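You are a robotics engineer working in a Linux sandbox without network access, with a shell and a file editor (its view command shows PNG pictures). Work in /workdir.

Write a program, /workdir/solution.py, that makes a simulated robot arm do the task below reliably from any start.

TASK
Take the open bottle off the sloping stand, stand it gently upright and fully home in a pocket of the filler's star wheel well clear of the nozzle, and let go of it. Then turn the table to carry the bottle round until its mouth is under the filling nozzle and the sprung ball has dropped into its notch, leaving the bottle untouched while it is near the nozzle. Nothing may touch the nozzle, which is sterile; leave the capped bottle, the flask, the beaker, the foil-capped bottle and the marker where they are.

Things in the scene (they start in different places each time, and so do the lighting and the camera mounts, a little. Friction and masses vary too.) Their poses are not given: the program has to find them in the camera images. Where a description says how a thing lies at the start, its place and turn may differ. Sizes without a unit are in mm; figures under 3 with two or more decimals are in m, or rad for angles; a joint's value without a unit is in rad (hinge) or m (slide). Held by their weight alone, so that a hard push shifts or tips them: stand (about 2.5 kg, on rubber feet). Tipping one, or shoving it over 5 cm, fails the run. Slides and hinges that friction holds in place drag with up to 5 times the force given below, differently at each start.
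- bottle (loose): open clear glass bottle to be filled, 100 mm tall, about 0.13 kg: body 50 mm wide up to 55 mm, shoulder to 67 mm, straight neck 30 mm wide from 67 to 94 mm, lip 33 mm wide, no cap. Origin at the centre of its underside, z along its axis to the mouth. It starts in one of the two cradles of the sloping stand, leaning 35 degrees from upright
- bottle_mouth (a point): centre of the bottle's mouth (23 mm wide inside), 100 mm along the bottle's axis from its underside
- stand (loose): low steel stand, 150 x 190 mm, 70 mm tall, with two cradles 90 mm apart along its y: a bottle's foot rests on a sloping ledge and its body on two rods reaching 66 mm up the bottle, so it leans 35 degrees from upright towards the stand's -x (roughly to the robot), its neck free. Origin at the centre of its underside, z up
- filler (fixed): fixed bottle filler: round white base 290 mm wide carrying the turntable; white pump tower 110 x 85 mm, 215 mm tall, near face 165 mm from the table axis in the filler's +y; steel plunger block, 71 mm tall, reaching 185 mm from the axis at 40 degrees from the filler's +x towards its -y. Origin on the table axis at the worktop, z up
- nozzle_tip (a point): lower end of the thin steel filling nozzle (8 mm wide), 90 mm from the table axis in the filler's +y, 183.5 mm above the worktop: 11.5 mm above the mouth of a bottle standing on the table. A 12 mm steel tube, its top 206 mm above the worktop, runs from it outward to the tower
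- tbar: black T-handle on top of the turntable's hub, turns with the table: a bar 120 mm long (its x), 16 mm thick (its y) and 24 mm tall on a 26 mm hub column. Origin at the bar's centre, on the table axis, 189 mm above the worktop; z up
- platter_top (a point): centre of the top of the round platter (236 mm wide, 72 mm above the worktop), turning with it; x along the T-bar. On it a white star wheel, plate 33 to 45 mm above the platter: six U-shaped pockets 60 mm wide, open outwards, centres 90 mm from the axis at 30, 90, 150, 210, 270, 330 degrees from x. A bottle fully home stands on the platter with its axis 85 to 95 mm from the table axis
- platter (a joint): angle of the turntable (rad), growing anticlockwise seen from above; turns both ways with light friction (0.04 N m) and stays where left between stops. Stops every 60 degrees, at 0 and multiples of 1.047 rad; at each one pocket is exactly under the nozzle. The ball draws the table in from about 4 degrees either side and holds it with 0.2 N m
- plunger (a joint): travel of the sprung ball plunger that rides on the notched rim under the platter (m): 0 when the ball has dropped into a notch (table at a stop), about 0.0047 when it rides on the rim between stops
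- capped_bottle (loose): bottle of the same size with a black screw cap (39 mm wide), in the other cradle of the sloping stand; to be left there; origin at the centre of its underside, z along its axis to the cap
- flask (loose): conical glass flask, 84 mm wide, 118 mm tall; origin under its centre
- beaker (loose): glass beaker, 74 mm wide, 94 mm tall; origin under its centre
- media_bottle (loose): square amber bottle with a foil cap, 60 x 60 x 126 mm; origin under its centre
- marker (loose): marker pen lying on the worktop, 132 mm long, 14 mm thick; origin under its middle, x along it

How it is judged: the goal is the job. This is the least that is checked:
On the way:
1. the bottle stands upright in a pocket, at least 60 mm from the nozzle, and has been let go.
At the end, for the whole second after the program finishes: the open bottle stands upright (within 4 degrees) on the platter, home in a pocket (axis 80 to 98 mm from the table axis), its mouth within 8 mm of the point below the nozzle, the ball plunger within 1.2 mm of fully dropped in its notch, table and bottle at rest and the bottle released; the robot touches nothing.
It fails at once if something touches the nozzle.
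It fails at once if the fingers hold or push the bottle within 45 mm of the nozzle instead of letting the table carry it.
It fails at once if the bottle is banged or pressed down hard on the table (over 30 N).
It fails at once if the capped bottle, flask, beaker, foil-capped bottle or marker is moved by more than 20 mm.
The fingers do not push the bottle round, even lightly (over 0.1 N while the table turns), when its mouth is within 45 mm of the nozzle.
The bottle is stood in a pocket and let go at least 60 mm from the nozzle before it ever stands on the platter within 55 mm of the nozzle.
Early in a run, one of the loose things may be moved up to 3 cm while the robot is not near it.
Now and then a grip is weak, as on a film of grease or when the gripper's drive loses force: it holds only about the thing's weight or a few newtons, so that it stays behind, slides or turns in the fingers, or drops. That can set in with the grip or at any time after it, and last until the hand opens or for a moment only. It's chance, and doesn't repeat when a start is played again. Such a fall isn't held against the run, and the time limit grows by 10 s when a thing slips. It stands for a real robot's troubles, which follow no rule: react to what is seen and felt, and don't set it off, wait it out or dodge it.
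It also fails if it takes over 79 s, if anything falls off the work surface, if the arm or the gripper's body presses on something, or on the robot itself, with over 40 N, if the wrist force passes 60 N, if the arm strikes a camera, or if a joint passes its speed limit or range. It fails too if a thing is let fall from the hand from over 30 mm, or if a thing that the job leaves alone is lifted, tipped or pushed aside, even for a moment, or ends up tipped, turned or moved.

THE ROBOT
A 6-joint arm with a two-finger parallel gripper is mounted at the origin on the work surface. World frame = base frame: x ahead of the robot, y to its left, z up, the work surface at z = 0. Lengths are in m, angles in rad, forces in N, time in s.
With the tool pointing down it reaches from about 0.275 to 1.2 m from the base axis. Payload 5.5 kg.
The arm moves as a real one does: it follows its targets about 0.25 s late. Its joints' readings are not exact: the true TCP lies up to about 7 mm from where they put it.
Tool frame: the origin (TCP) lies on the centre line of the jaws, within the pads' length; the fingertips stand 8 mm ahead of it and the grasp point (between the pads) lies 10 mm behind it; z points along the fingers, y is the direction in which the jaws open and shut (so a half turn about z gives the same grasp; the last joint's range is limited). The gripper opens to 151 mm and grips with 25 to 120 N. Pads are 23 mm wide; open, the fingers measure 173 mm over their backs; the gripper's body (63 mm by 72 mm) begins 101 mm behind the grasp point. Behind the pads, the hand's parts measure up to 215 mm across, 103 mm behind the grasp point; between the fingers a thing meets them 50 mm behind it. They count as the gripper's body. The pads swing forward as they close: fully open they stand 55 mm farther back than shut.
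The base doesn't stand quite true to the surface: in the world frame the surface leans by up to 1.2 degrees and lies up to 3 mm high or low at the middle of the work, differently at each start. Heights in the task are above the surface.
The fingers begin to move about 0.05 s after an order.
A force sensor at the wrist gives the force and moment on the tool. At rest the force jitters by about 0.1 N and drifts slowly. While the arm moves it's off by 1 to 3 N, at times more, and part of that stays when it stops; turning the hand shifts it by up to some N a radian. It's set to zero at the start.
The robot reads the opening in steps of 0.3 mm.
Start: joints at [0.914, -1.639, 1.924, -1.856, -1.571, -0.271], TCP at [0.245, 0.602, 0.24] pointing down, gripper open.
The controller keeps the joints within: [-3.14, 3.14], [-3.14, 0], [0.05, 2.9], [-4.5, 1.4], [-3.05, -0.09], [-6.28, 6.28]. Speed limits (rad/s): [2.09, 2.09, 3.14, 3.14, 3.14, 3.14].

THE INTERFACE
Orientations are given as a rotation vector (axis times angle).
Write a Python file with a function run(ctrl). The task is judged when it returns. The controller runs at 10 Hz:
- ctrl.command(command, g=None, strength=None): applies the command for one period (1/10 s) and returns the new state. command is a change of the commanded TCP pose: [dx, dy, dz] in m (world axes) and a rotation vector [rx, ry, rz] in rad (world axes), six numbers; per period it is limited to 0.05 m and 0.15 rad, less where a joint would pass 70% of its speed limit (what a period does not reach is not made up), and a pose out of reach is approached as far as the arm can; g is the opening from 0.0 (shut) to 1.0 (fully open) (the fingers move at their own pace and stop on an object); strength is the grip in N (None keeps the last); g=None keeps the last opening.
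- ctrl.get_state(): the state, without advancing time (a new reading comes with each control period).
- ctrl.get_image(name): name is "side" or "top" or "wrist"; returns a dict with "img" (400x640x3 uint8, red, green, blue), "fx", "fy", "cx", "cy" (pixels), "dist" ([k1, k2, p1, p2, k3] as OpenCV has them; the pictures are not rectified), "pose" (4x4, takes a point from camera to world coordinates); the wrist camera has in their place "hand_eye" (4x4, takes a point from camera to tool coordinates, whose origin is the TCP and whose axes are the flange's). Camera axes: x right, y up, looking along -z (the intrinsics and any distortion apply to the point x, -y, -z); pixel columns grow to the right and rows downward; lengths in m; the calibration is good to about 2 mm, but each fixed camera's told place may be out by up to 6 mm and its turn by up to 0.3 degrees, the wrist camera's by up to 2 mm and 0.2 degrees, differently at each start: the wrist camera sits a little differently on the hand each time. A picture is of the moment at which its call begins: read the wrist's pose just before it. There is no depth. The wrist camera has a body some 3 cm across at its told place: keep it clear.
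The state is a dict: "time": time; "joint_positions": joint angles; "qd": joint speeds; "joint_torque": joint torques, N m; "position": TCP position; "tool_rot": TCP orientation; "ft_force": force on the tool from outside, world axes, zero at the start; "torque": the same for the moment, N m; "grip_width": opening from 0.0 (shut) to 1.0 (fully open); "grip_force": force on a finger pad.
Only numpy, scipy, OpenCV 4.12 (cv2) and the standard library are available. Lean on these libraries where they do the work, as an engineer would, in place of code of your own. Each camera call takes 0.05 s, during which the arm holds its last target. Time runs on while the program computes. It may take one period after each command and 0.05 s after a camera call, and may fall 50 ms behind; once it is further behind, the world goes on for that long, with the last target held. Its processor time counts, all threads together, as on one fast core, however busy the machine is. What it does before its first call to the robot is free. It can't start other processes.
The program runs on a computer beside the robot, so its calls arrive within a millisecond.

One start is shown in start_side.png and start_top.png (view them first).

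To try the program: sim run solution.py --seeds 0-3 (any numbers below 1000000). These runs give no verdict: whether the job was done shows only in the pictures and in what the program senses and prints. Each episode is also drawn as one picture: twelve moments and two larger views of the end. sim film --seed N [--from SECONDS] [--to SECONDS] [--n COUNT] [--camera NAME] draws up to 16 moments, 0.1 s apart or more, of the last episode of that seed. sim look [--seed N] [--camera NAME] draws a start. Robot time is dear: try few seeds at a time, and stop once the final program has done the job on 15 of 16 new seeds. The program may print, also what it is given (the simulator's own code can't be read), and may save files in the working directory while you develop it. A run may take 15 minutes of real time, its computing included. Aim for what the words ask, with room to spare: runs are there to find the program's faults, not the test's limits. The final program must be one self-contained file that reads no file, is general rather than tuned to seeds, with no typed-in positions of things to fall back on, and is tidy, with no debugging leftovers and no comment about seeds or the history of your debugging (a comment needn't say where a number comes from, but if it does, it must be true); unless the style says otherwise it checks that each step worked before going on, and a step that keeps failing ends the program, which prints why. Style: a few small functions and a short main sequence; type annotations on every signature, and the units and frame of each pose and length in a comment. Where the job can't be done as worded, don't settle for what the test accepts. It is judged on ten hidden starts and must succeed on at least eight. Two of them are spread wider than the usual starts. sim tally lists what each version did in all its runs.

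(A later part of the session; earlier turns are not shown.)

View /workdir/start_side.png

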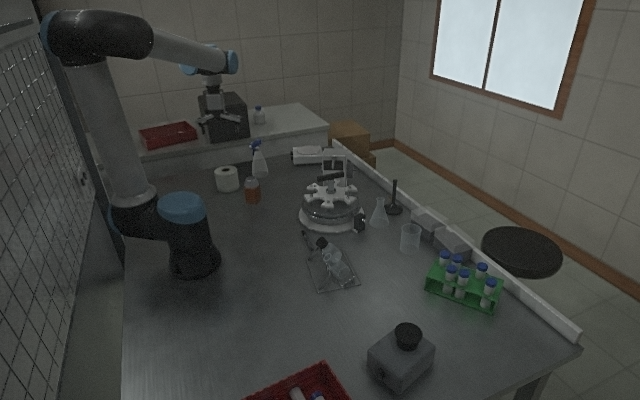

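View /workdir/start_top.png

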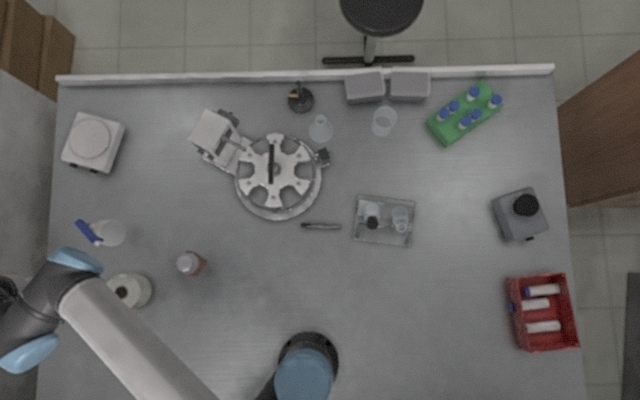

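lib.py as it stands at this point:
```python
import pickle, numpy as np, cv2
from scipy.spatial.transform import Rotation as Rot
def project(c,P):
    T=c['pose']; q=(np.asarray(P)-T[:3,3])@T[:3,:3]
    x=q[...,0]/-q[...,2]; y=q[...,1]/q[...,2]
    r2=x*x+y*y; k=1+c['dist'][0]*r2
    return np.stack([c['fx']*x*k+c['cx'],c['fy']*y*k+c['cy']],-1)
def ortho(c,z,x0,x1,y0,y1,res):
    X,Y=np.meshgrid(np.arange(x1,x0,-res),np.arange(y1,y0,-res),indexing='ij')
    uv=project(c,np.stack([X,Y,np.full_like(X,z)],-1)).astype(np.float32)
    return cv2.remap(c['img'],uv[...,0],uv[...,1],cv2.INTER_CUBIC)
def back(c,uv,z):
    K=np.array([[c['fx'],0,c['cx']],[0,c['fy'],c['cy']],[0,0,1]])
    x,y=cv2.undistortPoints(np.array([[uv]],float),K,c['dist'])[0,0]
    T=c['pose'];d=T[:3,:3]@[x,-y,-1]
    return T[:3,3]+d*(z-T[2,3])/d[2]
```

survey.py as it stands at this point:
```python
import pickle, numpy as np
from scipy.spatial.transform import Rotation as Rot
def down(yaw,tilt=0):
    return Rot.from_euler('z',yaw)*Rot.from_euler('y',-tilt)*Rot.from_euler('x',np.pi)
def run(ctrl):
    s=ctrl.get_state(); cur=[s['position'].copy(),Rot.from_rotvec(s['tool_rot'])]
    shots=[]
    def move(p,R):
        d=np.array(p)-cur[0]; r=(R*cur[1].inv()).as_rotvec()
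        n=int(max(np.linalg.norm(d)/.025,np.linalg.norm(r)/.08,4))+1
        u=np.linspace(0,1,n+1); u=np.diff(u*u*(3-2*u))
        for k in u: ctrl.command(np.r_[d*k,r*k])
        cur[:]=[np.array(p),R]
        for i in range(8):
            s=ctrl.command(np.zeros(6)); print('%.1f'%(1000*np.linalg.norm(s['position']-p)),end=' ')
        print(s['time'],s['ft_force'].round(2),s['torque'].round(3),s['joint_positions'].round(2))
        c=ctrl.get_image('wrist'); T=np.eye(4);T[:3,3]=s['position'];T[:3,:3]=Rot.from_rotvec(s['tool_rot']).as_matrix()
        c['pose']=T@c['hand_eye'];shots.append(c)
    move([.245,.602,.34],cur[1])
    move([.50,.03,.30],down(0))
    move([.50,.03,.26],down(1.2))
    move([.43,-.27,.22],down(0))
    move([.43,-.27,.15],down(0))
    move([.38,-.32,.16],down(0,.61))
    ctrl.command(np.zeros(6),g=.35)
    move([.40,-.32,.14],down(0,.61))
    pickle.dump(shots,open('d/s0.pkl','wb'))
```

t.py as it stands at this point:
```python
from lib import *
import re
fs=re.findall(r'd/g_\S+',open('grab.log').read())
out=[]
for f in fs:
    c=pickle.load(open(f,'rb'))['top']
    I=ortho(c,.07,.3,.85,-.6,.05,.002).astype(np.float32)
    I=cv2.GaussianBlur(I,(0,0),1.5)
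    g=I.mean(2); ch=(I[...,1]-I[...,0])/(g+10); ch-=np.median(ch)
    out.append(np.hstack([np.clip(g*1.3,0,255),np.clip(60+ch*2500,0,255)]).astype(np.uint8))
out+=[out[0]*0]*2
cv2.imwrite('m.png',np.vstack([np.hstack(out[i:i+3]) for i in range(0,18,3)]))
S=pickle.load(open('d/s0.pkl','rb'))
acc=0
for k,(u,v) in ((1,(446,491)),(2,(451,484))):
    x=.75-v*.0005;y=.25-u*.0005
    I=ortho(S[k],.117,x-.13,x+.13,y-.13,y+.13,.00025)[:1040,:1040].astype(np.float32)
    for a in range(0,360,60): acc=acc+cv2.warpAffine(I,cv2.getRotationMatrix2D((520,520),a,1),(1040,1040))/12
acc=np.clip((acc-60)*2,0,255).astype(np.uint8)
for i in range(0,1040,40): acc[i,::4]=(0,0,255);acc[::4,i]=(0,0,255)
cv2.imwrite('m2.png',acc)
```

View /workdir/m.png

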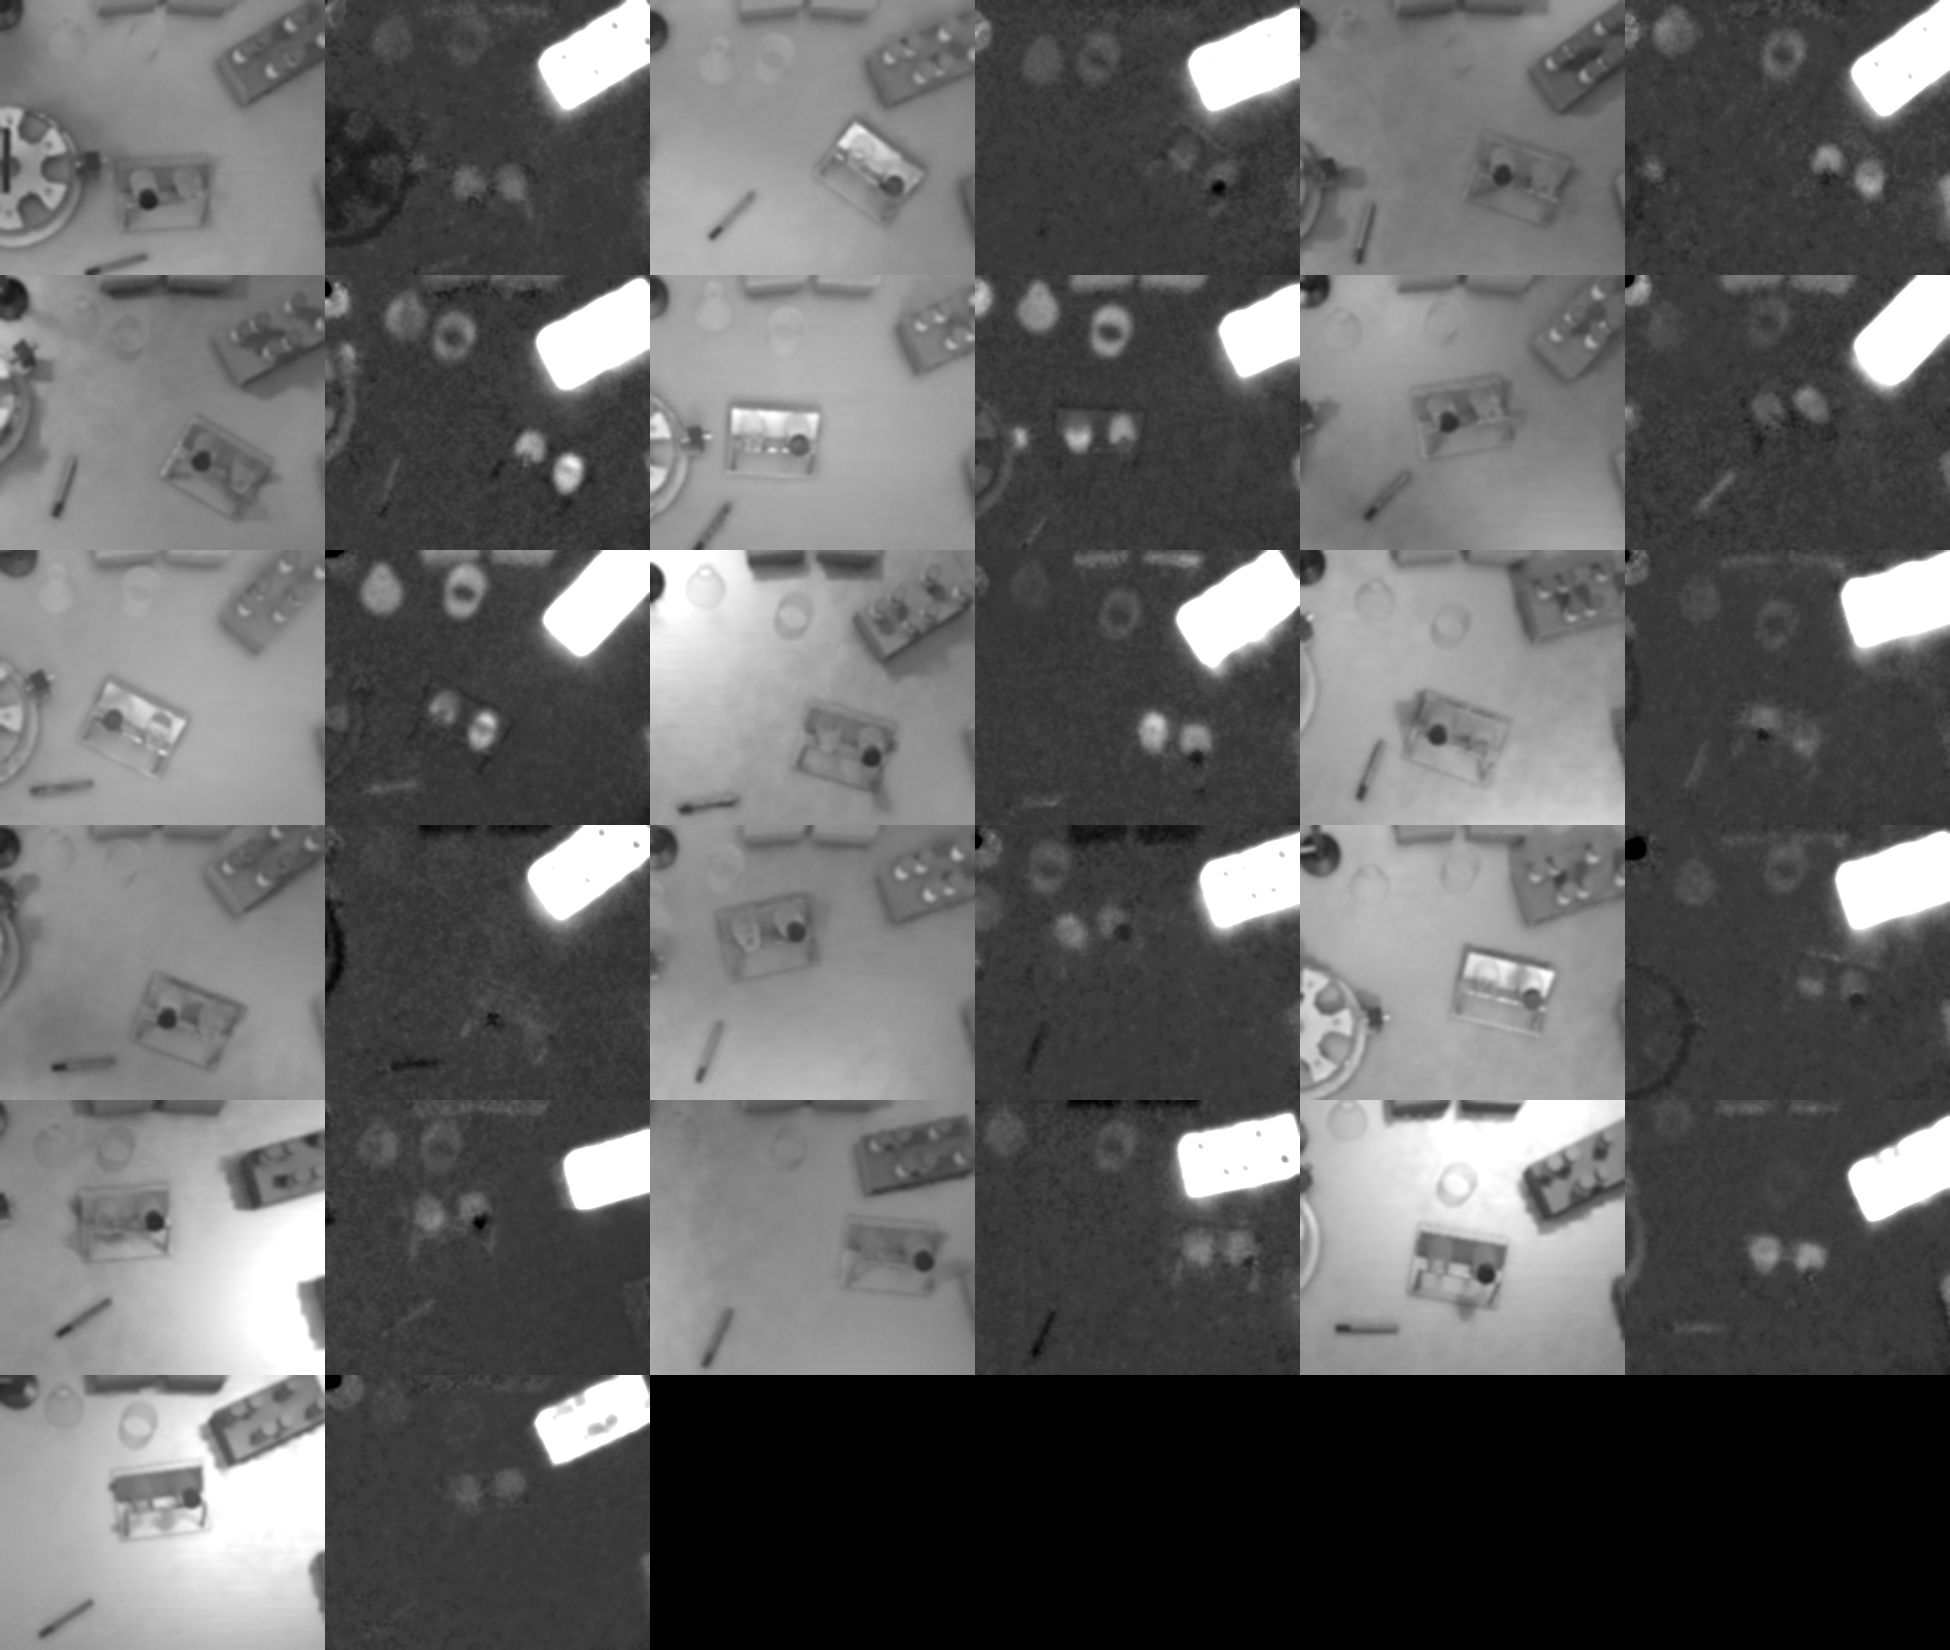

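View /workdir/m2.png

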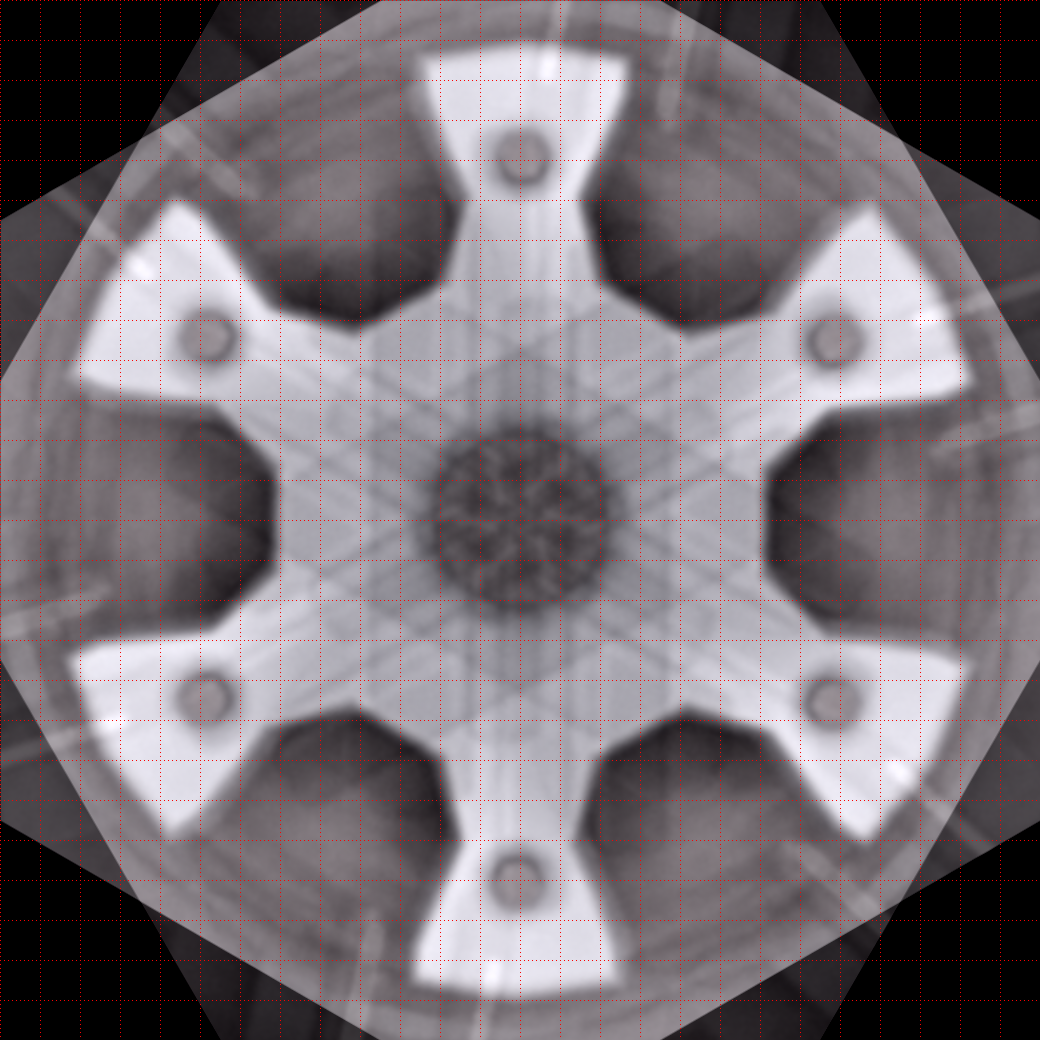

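```bash
cd /workdir; cat > coarse.py <<'E'
import numpy as np, cv2
from lib import *
def star_outline():
    half=np.array([[.061,.013],[.0775,.0285],[.104,.0315],[.1125,.0355],[.118*np.cos(np.pi/6),.059]])
    one=np.vstack([half[3::-1]*[1,-1],half])@[1,1j]
    z=np.concatenate([one*np.exp(1j*(np.pi/6+k*np.pi/3)) for k in range(6)])
    return np.c_[z.real,z.imag]
def plan(c,z,res):
    X,Y=np.meshgrid(np.arange(.2,1.0,res),np.arange(-.7,.7,res),indexing='xy')
    P=np.stack([X,Y,np.full_like(X,z)],-1)
    uv=project(c,P).astype(np.float32)
    g=np.log(c['img'].astype(np.float32).mean(2)+10)
    return cv2.remap(g,uv[...,0],uv[...,1],cv2.INTER_LINEAR,borderMode=cv2.BORDER_REPLICATE),P
def samp(c,P):
    g=np.log(c['img'].astype(np.float32).mean(2)+10)
    uv=project(c,P).astype(np.float32)
    return cv2.remap(g,uv[...,0],uv[...,1],cv2.INTER_LINEAR,borderMode=cv2.BORDER_REPLICATE)
def filler(c):
    res=.004
    I,P=plan(c,.117,res); I=I-cv2.GaussianBlur(I,(0,0),4); I=np.tanh(I/.1)
    best=(-9,)
    for a in np.radians(np.arange(0,60,4)):
        T=np.zeros((61,61),np.float32)
        o=star_outline()@np.array([[np.cos(a),np.sin(a)],[-np.sin(a),np.cos(a)]])
        cv2.fillPoly(T,[np.round((o/res+30)*16).astype(np.int32)],1,shift=4)
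        T-=cv2.GaussianBlur(T,(0,0),4)
        s=cv2.matchTemplate(I,T,cv2.TM_CCOEFF_NORMED); _,m,_,(u,v)=cv2.minMaxLoc(s)
        if m>best[0]: best=(m,P[v+30,u+30],a)
    m,p,a=best
    A=a+np.arange(3)*np.pi/3-np.pi/2-np.pi/6; r=np.linspace(-.055,.055,23)
    Q=np.stack([p[0]+np.outer(np.cos(A),r),p[1]+np.outer(np.sin(A),r),np.full((3,23),.195)],-1)
    bar=A[np.argmin(samp(c,Q).mean(1))]
    # tower
    A=np.radians(np.arange(-180,180,2))
    def S(pts):
        z=(pts[:,0]+1j*pts[:,1])[None]*np.exp(1j*A)[:,None]
        return samp(c,np.stack([p[0]+z.real,p[1]+z.imag,np.broadcast_to(pts[:,2],z.shape)],-1))
    t=np.linspace(0,1,12)
    sc=0
    for sx in(-1,1):
        sc=sc+np.tanh(np.abs(S(np.c_[sx*.049+0*t,.17+.075*t,.215+0*t])-S(np.c_[sx*.061+0*t,.17+.075*t,.215+0*t]))/.15).mean(1)
    for y,d in ((.165,1),(.25,-1)):
        sc=sc+np.tanh(np.abs(S(np.c_[.1*t-.05,y+d*.006+0*t,.215+0*t])-S(np.c_[.1*t-.05,y-d*.006+0*t,.215+0*t]))/.15).mean(1)
    i=np.argmax(sc); far=np.abs((A-A[i]+np.pi)%(2*np.pi)-np.pi)>.2
    return m,p,bar,A[i],sc[i],sc[far].max()
def caps(c,p):
    res=.003
    I,P=plan(c,.1,res)
    inner=cv2.dilate(cv2.GaussianBlur(I,(0,0),.8),cv2.getStructuringElement(cv2.MORPH_ELLIPSE,(9,9)))
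    B=cv2.GaussianBlur(I,(0,0),1)
    ring=np.sort([np.roll(B,(round(9*np.sin(a)),round(9*np.cos(a))),(0,1)) for a in np.arange(16)*np.pi/8],0)[1]
    s=ring-inner
    s[np.linalg.norm(P[...,:2]-p[:2],axis=-1)<.2]=0
    out=[]
    for k in range(3):
        _,m,_,(u,v)=cv2.minMaxLoc(s); out.append((m,P[v,u])); cv2.circle(s,(u,v),15,0,-1)
    return out
if __name__=='__main__':
    import re,time
    np.set_printoptions(precision=3,suppress=True)
    for f in re.findall(r'd/g_\S+',open('grab.log').read()):
        c=pickle.load(open(f,'rb'))['top'];t=time.time()
        m,p,bar,yaw,s1,s2=filler(c)
        print('%.2f'%m,p[:2],'bar %.0f yaw %.0f %.1f %.1f'%(np.degrees(bar),np.degrees(yaw),s1,s2),[('%.2f'%m,q[:2]) for m,q in caps(c,p)[:2]],'%.2f'%(time.time()-t))
E
python3 coarse.py
```

```text
0.59 [0.508 0.028] bar -0 yaw -42 3.9 2.1 [('0.66', array([ 0.446, -0.244])), ('0.05', array([ 0.77 , -0.499]))] 0.20
0.57 [0.5   0.216] bar 28 yaw 4 3.7 2.0 [('0.12', array([ 0.473, -0.424])), ('0.08', array([ 0.743, -0.553]))] 0.17
0.54 [0.484 0.156] bar -4 yaw -38 3.1 2.4 [('0.41', array([ 0.494, -0.349])), ('0.11', array([ 0.881, -0.421]))] 0.16
0.48 [0.604 0.14 ] bar -0 yaw -14 3.7 2.4 [('0.44', array([ 0.473, -0.346])), ('0.07', array([0.206, 0.488]))] 0.16
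0.59 [0.5  0.12] bar -4 yaw -40 3.7 1.8 [('0.16', array([ 0.503, -0.241])), ('0.03', array([0.812, 0.038]))] 0.17
0.59 [0.52 0.2 ] bar -16 yaw -30 3.9 1.8 [('0.42', array([ 0.548, -0.244])), ('0.08', array([ 0.764, -0.532]))] 0.16
0.62 [0.52 0.12] bar 24 yaw -24 3.4 1.6 [('0.26', array([ 0.503, -0.172])), ('0.05', array([ 0.419, -0.265]))] 0.15
0.55 [0.552 0.288] bar -8 yaw -32 3.9 2.0 [('0.50', array([ 0.431, -0.388])), ('0.21', array([0.683, 0.44 ]))] 0.11
0.61 [0.588 0.164] bar 40 yaw -4 3.9 2.0 [('0.50', array([ 0.476, -0.22 ])), ('0.10', array([ 0.776, -0.58 ]))] 0.10
0.59 [0.608 0.16 ] bar 32 yaw -4 3.9 2.2 [('0.54', array([ 0.458, -0.28 ])), ('0.04', array([ 0.8  , -0.478]))] 0.11
0.59 [0.54  0.216] bar -4 yaw -36 3.9 1.7 [('0.37', array([ 0.629, -0.238])), ('0.09', array([ 0.749, -0.58 ]))] 0.11
0.59 [0.44  0.064] bar -24 yaw -42 3.9 1.6 [('0.19', array([ 0.494, -0.406])), ('0.07', array([ 0.803, -0.376]))] 0.11
0.53 [0.6   0.208] bar -8 yaw -34 3.6 2.5 [('0.59', array([ 0.599, -0.253])), ('0.12', array([ 0.68 , -0.508]))] 0.10
0.27 [0.576 0.288] bar -16 yaw -30 3.2 2.1 [('0.53', array([ 0.524, -0.487])), ('0.06', array([0.41 , 0.593]))] 0.11
0.52 [0.576 0.16 ] bar 36 yaw 0 3.7 1.9 [('0.52', array([ 0.497, -0.313])), ('0.15', array([ 0.896, -0.262]))] 0.11
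0.58 [0.54  0.284] bar -8 yaw -40 3.9 1.7 [('0.28', array([ 0.596, -0.328])), ('0.19', array([ 0.803, -0.505]))] 0.12
```

```bash
cd /workdir; cat > survey.py <<'E'
import pickle, numpy as np, sys
sys.path.insert(0,'/workdir')
from scipy.spatial.transform import Rotation as Rot
import coarse
def down(yaw,tilt=0):
    return Rot.from_euler('z',yaw)*Rot.from_euler('y',-tilt)*Rot.from_euler('x',np.pi)
def run(ctrl):
    s=ctrl.get_state(); cur=[s['position'].copy(),Rot.from_rotvec(s['tool_rot'])]
    top=ctrl.get_image('top')
    m,p,bar,yaw,_,_=coarse.filler(top); cap=coarse.caps(top,p)[0][1]
    shots=[]
    def move(p,R,shot=True):
        d=np.array(p)-cur[0]; r=(R*cur[1].inv()).as_rotvec()
        n=int(max(np.linalg.norm(d)/.028,np.linalg.norm(r)/.09,3))+1
        u=np.linspace(0,1,n+1); u=np.diff(u*u*(3-2*u))
        for k in u: ctrl.command(np.r_[d*k,r*k])
        cur[:]=[np.array(p),R]
        if not shot: return
        for i in range(6): s=ctrl.command(np.zeros(6))
        c=ctrl.get_image('wrist'); T=np.eye(4);T[:3,3]=s['position'];T[:3,:3]=Rot.from_rotvec(s['tool_rot']).as_matrix()
        c['pose']=T@c['hand_eye'];shots.append(c)
    move(cur[0]+[0,0,.06],cur[1],False)
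    x=np.array([np.cos(yaw),np.sin(yaw),0]); y=np.array([-x[1],x[0],0])
    move(np.r_[p[:2],.27]+.03*y,down(yaw))
    move(np.r_[p[:2],.27]-.07*y,down(bar-np.pi/2))
    az=-.25; x=np.array([np.cos(az),np.sin(az),0])
    move(np.r_[cap[:2],.18]+x*.01,down(az))
    move(np.r_[cap[:2],.135]-x*.04,down(az,.35))
    pickle.dump(dict(shots=shots,top=top,p=p,bar=bar,yaw=yaw,cap=cap),open('d/s_%d.pkl'%int(top['pose'][0,3]*1e8),'wb'))
E
sim run survey.py --seeds 1,4,9,11,13,15 | grep -v drawn; cat > t.py <<'E'
from lib import *
import glob
rows=[];rows2=[]
for f in sorted(glob.glob('d/s_*')):
    S=pickle.load(open(f,'rb'))['shots']
    rows.append(np.hstack([c['img'][:300,80:560,::-1] for c in S]))
    r=[]
    for c in S[2:]:
        I=cv2.GaussianBlur(c['img'][:300,120:520].astype(np.float32),(0,0),1)
        g=I.mean(2)+10; a=(I[...,1]-I[...,0])/g; b=(I[...,2]-I[...,1])/g
        r+=[np.clip(100+(k-np.median(k))*2500,0,255).astype(np.uint8) for k in (a,b)]
    rows2.append(np.hstack(r))
cv2.imwrite('m.png',np.vstack(rows));cv2.imwrite('m2.png',np.vstack(rows2))
E
python3 t.py
```

View /workdir/m.png

View /workdir/m2.png

```text
seed 1: ran (9.75 s)
  peaks (forces smoothed over 0.04 s; joint_speed as a share of its limit): {'wrist_N': 2.83, 'joint_speed': 0.41}
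seed 4: ran (9.55 s)
  peaks (forces smoothed over 0.04 s; joint_speed as a share of its limit): {'wrist_N': 2.81, 'joint_speed': 0.54}
seed 9: ran (9.35 s)
  peaks (forces smoothed over 0.04 s; joint_speed as a share of its limit): {'wrist_N': 2.85, 'joint_speed': 0.46}
seed 11: ran (10.41 s, 0.06 s of it while the program computed)
  peaks (forces smoothed over 0.04 s; joint_speed as a share of its limit): {'wrist_N': 2.8, 'joint_speed': 0.52}
seed 13: ran (10.75 s)
  peaks (forces smoothed over 0.04 s; joint_speed as a share of its limit): {'wrist_N': 2.79, 'joint_speed': 0.5}
seed 15: ran (10.15 s)
  peaks (forces smoothed over 0.04 s; joint_speed as a share of its limit): {'wrist_N': 2.76, 'joint_speed': 0.53}
6 run
```

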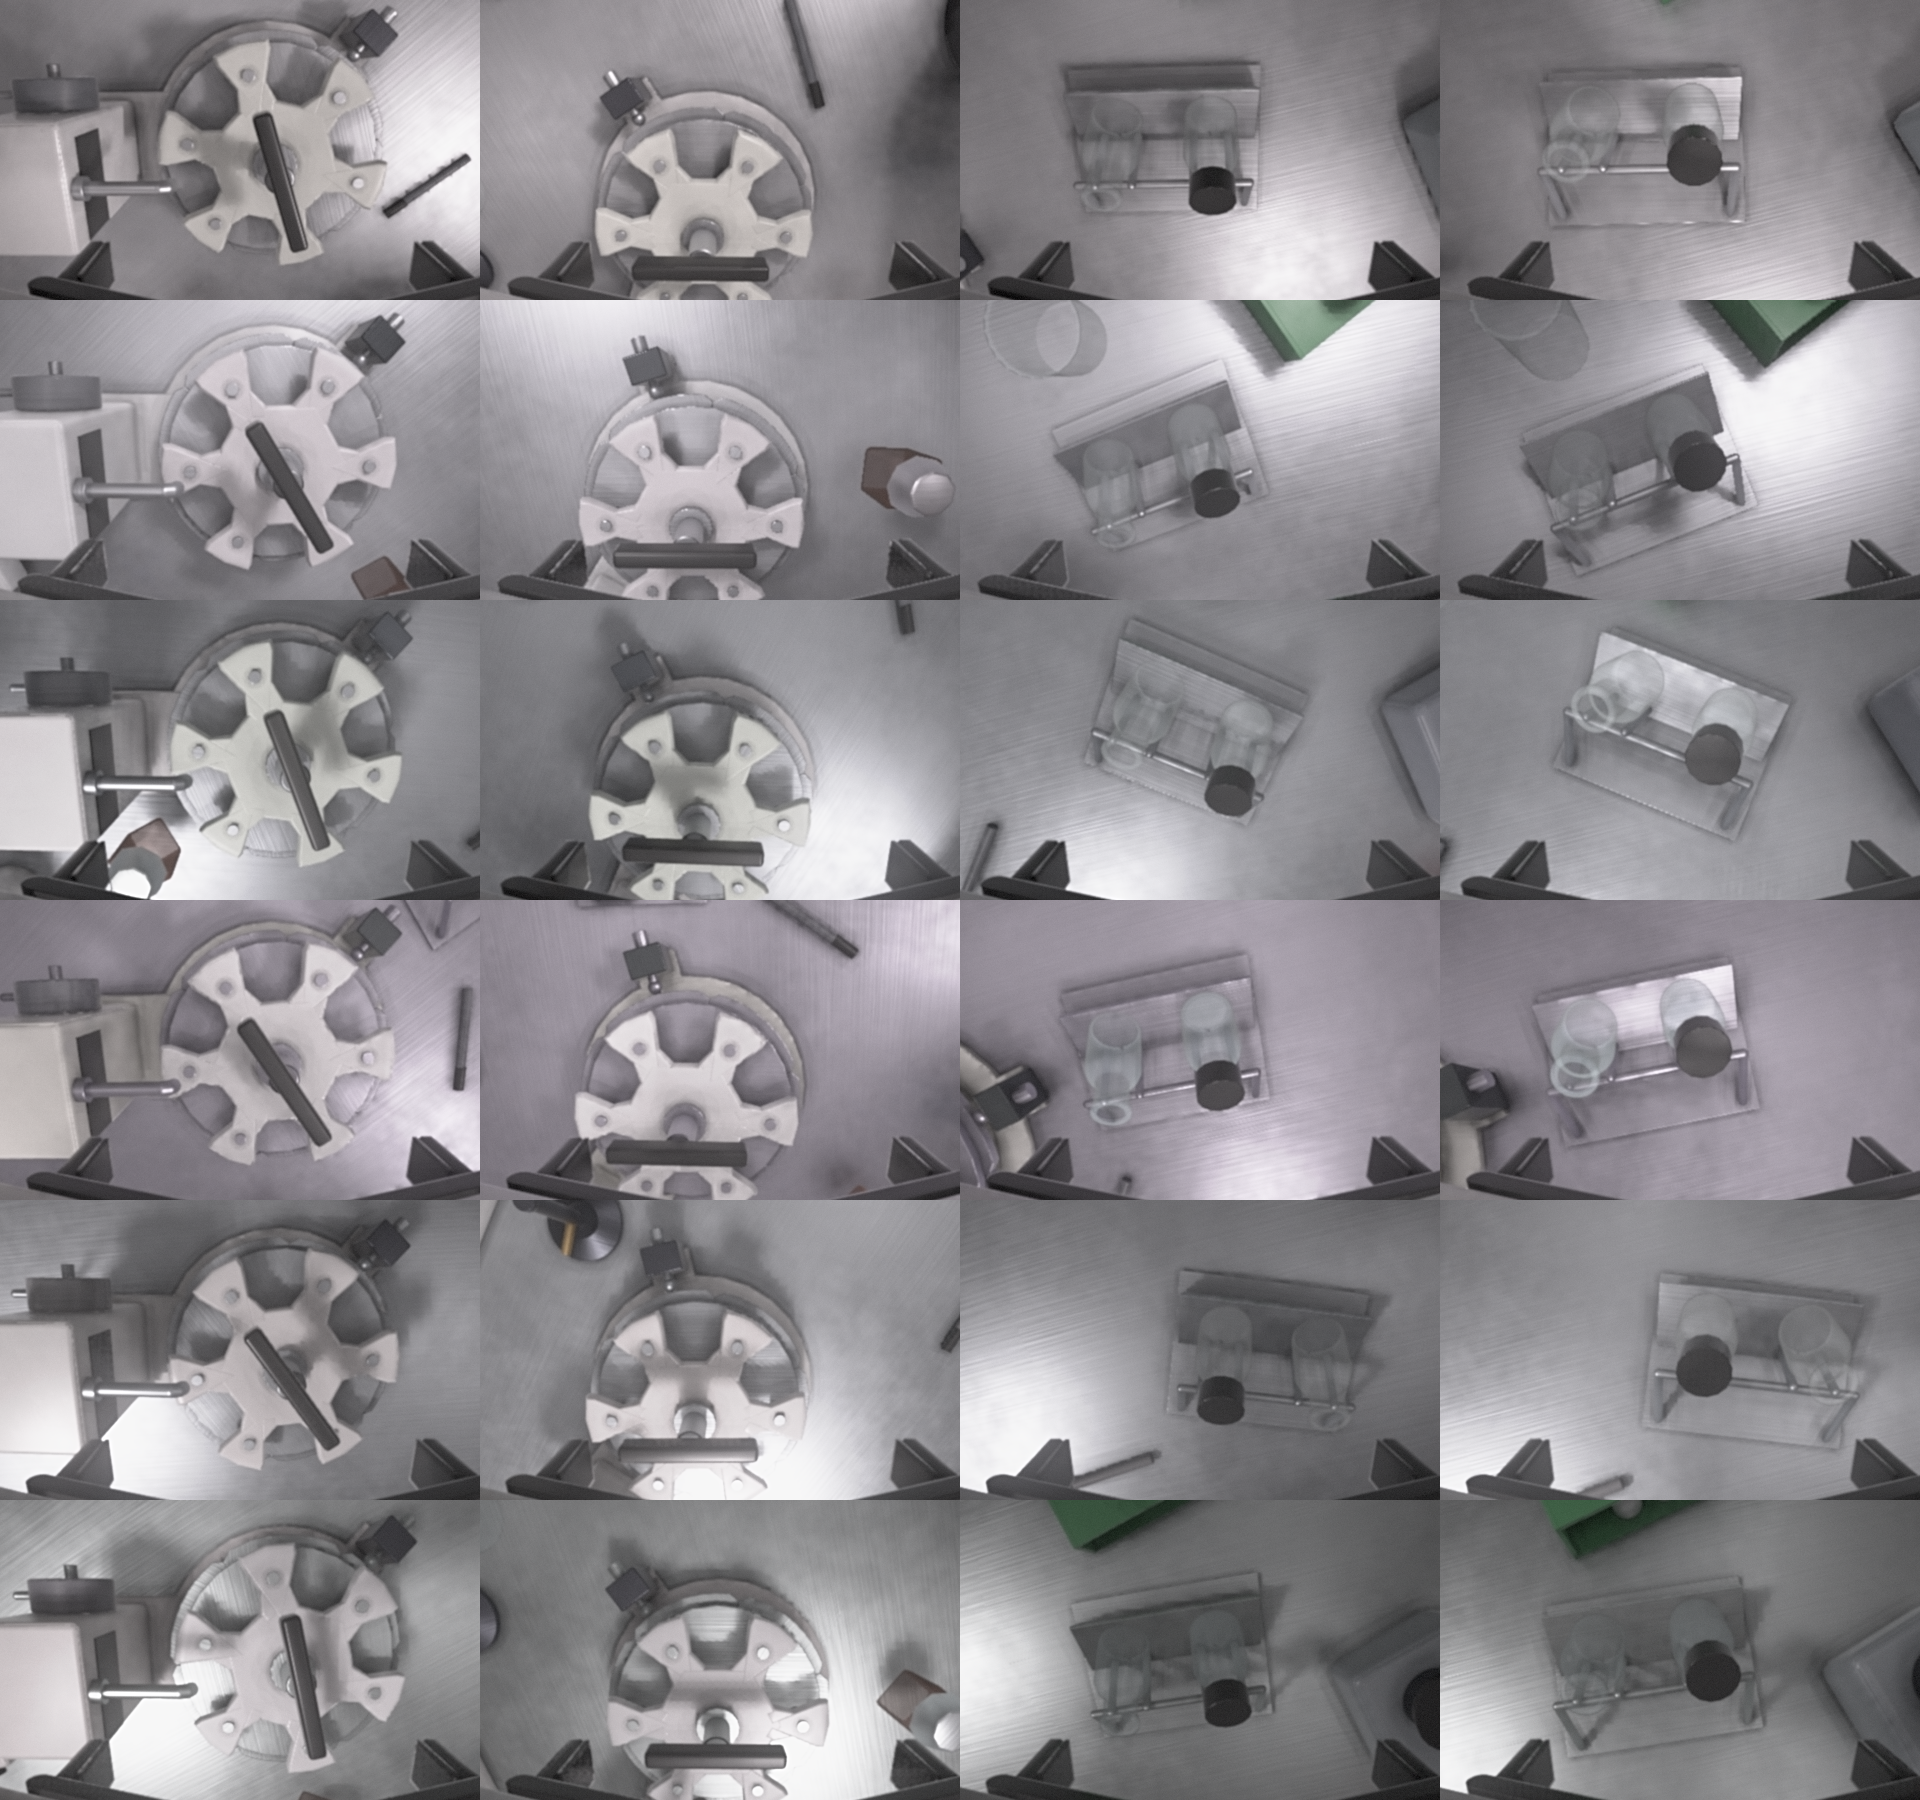

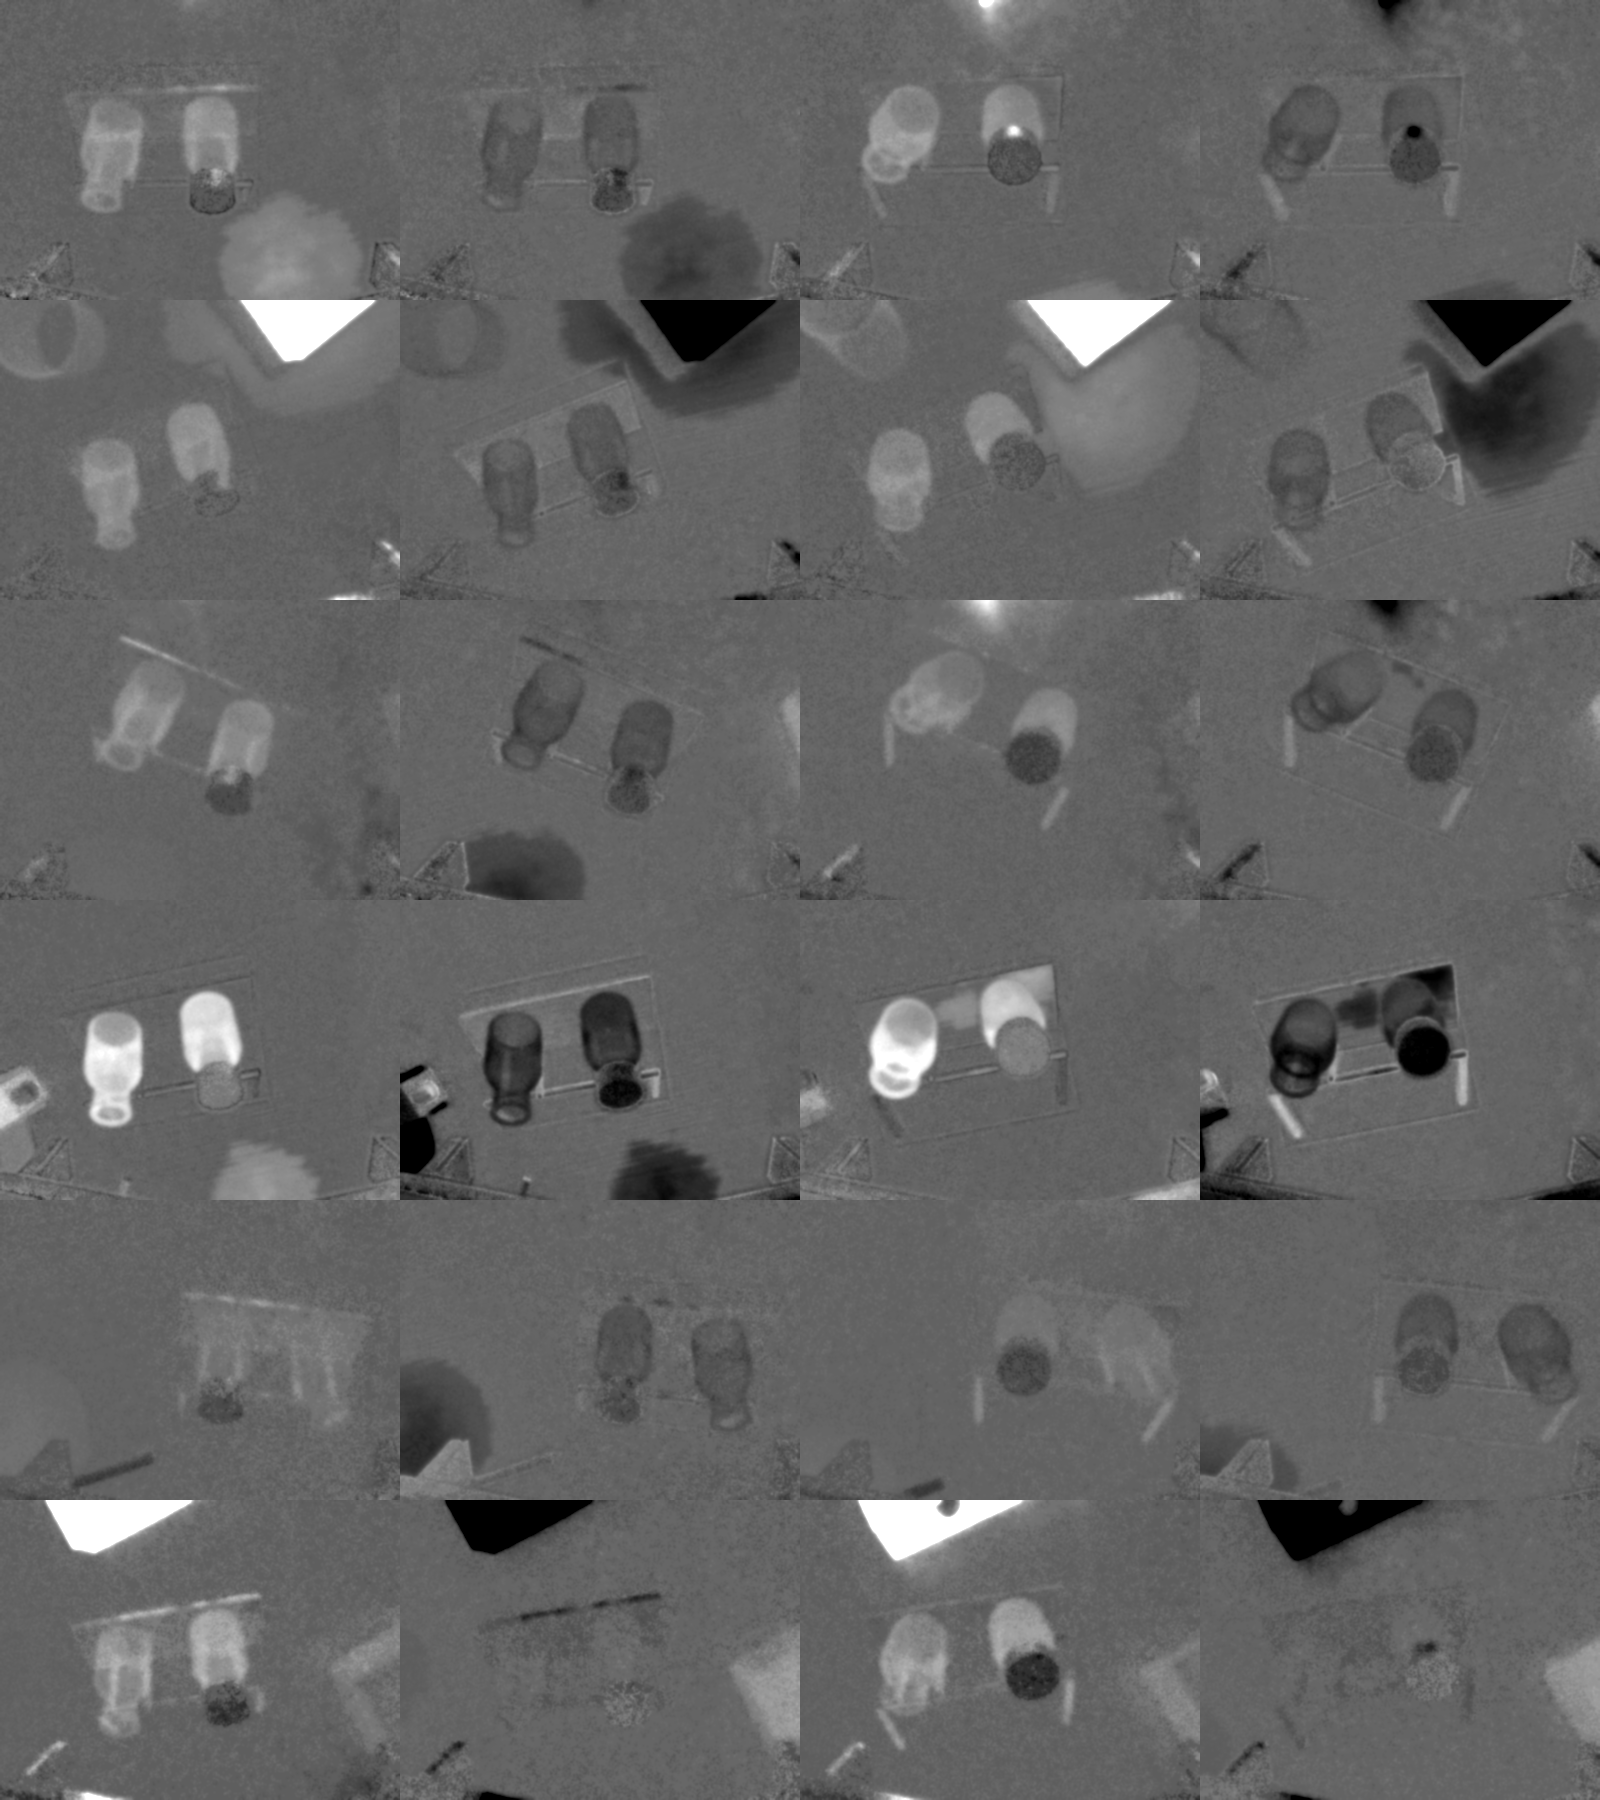

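```bash
cd /workdir; cat > t.py <<'E'
from lib import *
from scipy.optimize import least_squares
np.set_printoptions(precision=1,suppress=True)
S=pickle.load(open('d/s0.pkl','rb'))
pts=dict(ll=((52,153),(725,94)),lr=((603,117),(1155,70)),bl=((94,487),(727,415)),br=((573,458),(1187,387)),rl=((90,408),(720,262)),rr=((594,376),(1170,236)),cap=((198,432),(797,207)),mouth=((515,410),(1078,187)),foot=((457,195),(1048,145)),k1=((427,388),(1021,237)),k2=((531,383),(1114,232)))
P={}
for k,(a,b) in pts.items():
    a=np.array(a)/2.5+[220,10]-.3;b=(np.array(b)-[650,0])/2.5+[180,80]-.3
    r=least_squares(lambda p:np.r_[project(S[4],p)-a,project(S[5],p)-b],[.45,-.3,.05]);P[k]=r.x;print(k,r.x*1e3,r.fun)
y=P['bl']-P['br'];y/=np.linalg.norm(y);x=np.cross(y,[0,0,1]);x/=np.linalg.norm(x);R=np.c_[x,y,np.cross(x,y)]
o=(P['bl']+P['br'])/2+.075*x
for k in P: print(k,(P[k]-o)@R*1e3)
for uv in ((50,90),(584,58)): print((back(S[4],np.array(uv)/2.5+[220,10],o[2])-o)@R*1e3)
for uv in ((85,290),(560,262)): 
  for z in (0,.005,.01):print((back(S[4],np.array(uv)/2.5+[220,10],o[2]+z)-o)@R*1e3)
print(o)
E
python3 t.py
```

```text
ll [ 522.1 -194.4   39.5] [ 0.2 -0.1 -0.3  0. ]
lr [ 533.9 -375.6   39. ] [-0.9  0.2  1.1 -0.4]
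bl [ 393.4 -196.1    4.3] [ 0.3 -0.1 -0.3  0.1]
br [ 405.6 -388.6    5.4] [-1.6  0.3  1.7 -0.6]
rl [ 440.5 -206.2   61.1] [ 0. -0. -0.  0.]
rr [ 451.3 -373.7   60.4] [-1.   0.2  1.1 -0.4]
cap [ 444.2 -244.5  105. ] [-0.6  0.2  0.7 -0.1]
mouth [ 450.9 -335.5  105.5] [-0.5  0.1  0.6 -0.2]
foot [ 507.9 -331.7   21.4] [-1.4  0.3  1.7 -0.6]
k1 [ 448.4 -317.4   66.1] [-0.3  0.1  0.3 -0.1]
k2 [ 450.2 -351.4   66.4] [-0.3  0.1  0.3 -0.1]
ll [53.6 89.8 35.1]
lr [ 53.8 -91.8  33.6]
bl [-75.   96.4   0. ]
br [-75.  -96.4   0. ]
rl [-28.6  83.   56.7]
rr [-28.5 -84.8  55.1]
cap [-27.4  44.4 100.4]
mouth [-26.4 -46.9 100.4]
foot [ 30.7 -46.2  16.2]
k1 [-27.8 -28.5  61. ]
k2 [-28.1 -62.5  61.2]
[76.  95.   0.5]
[ 75.3 -97.1  -0.5]
[ 3.9 90.6  0.5]
[ 4.5 89.7  5.5]
[ 5.  88.7 10.5]
[  3.3 -90.4  -0.5]
[  3.8 -88.9   4.5]
[  4.4 -87.3   9.5]
[ 0.5 -0.3  0. ]
```

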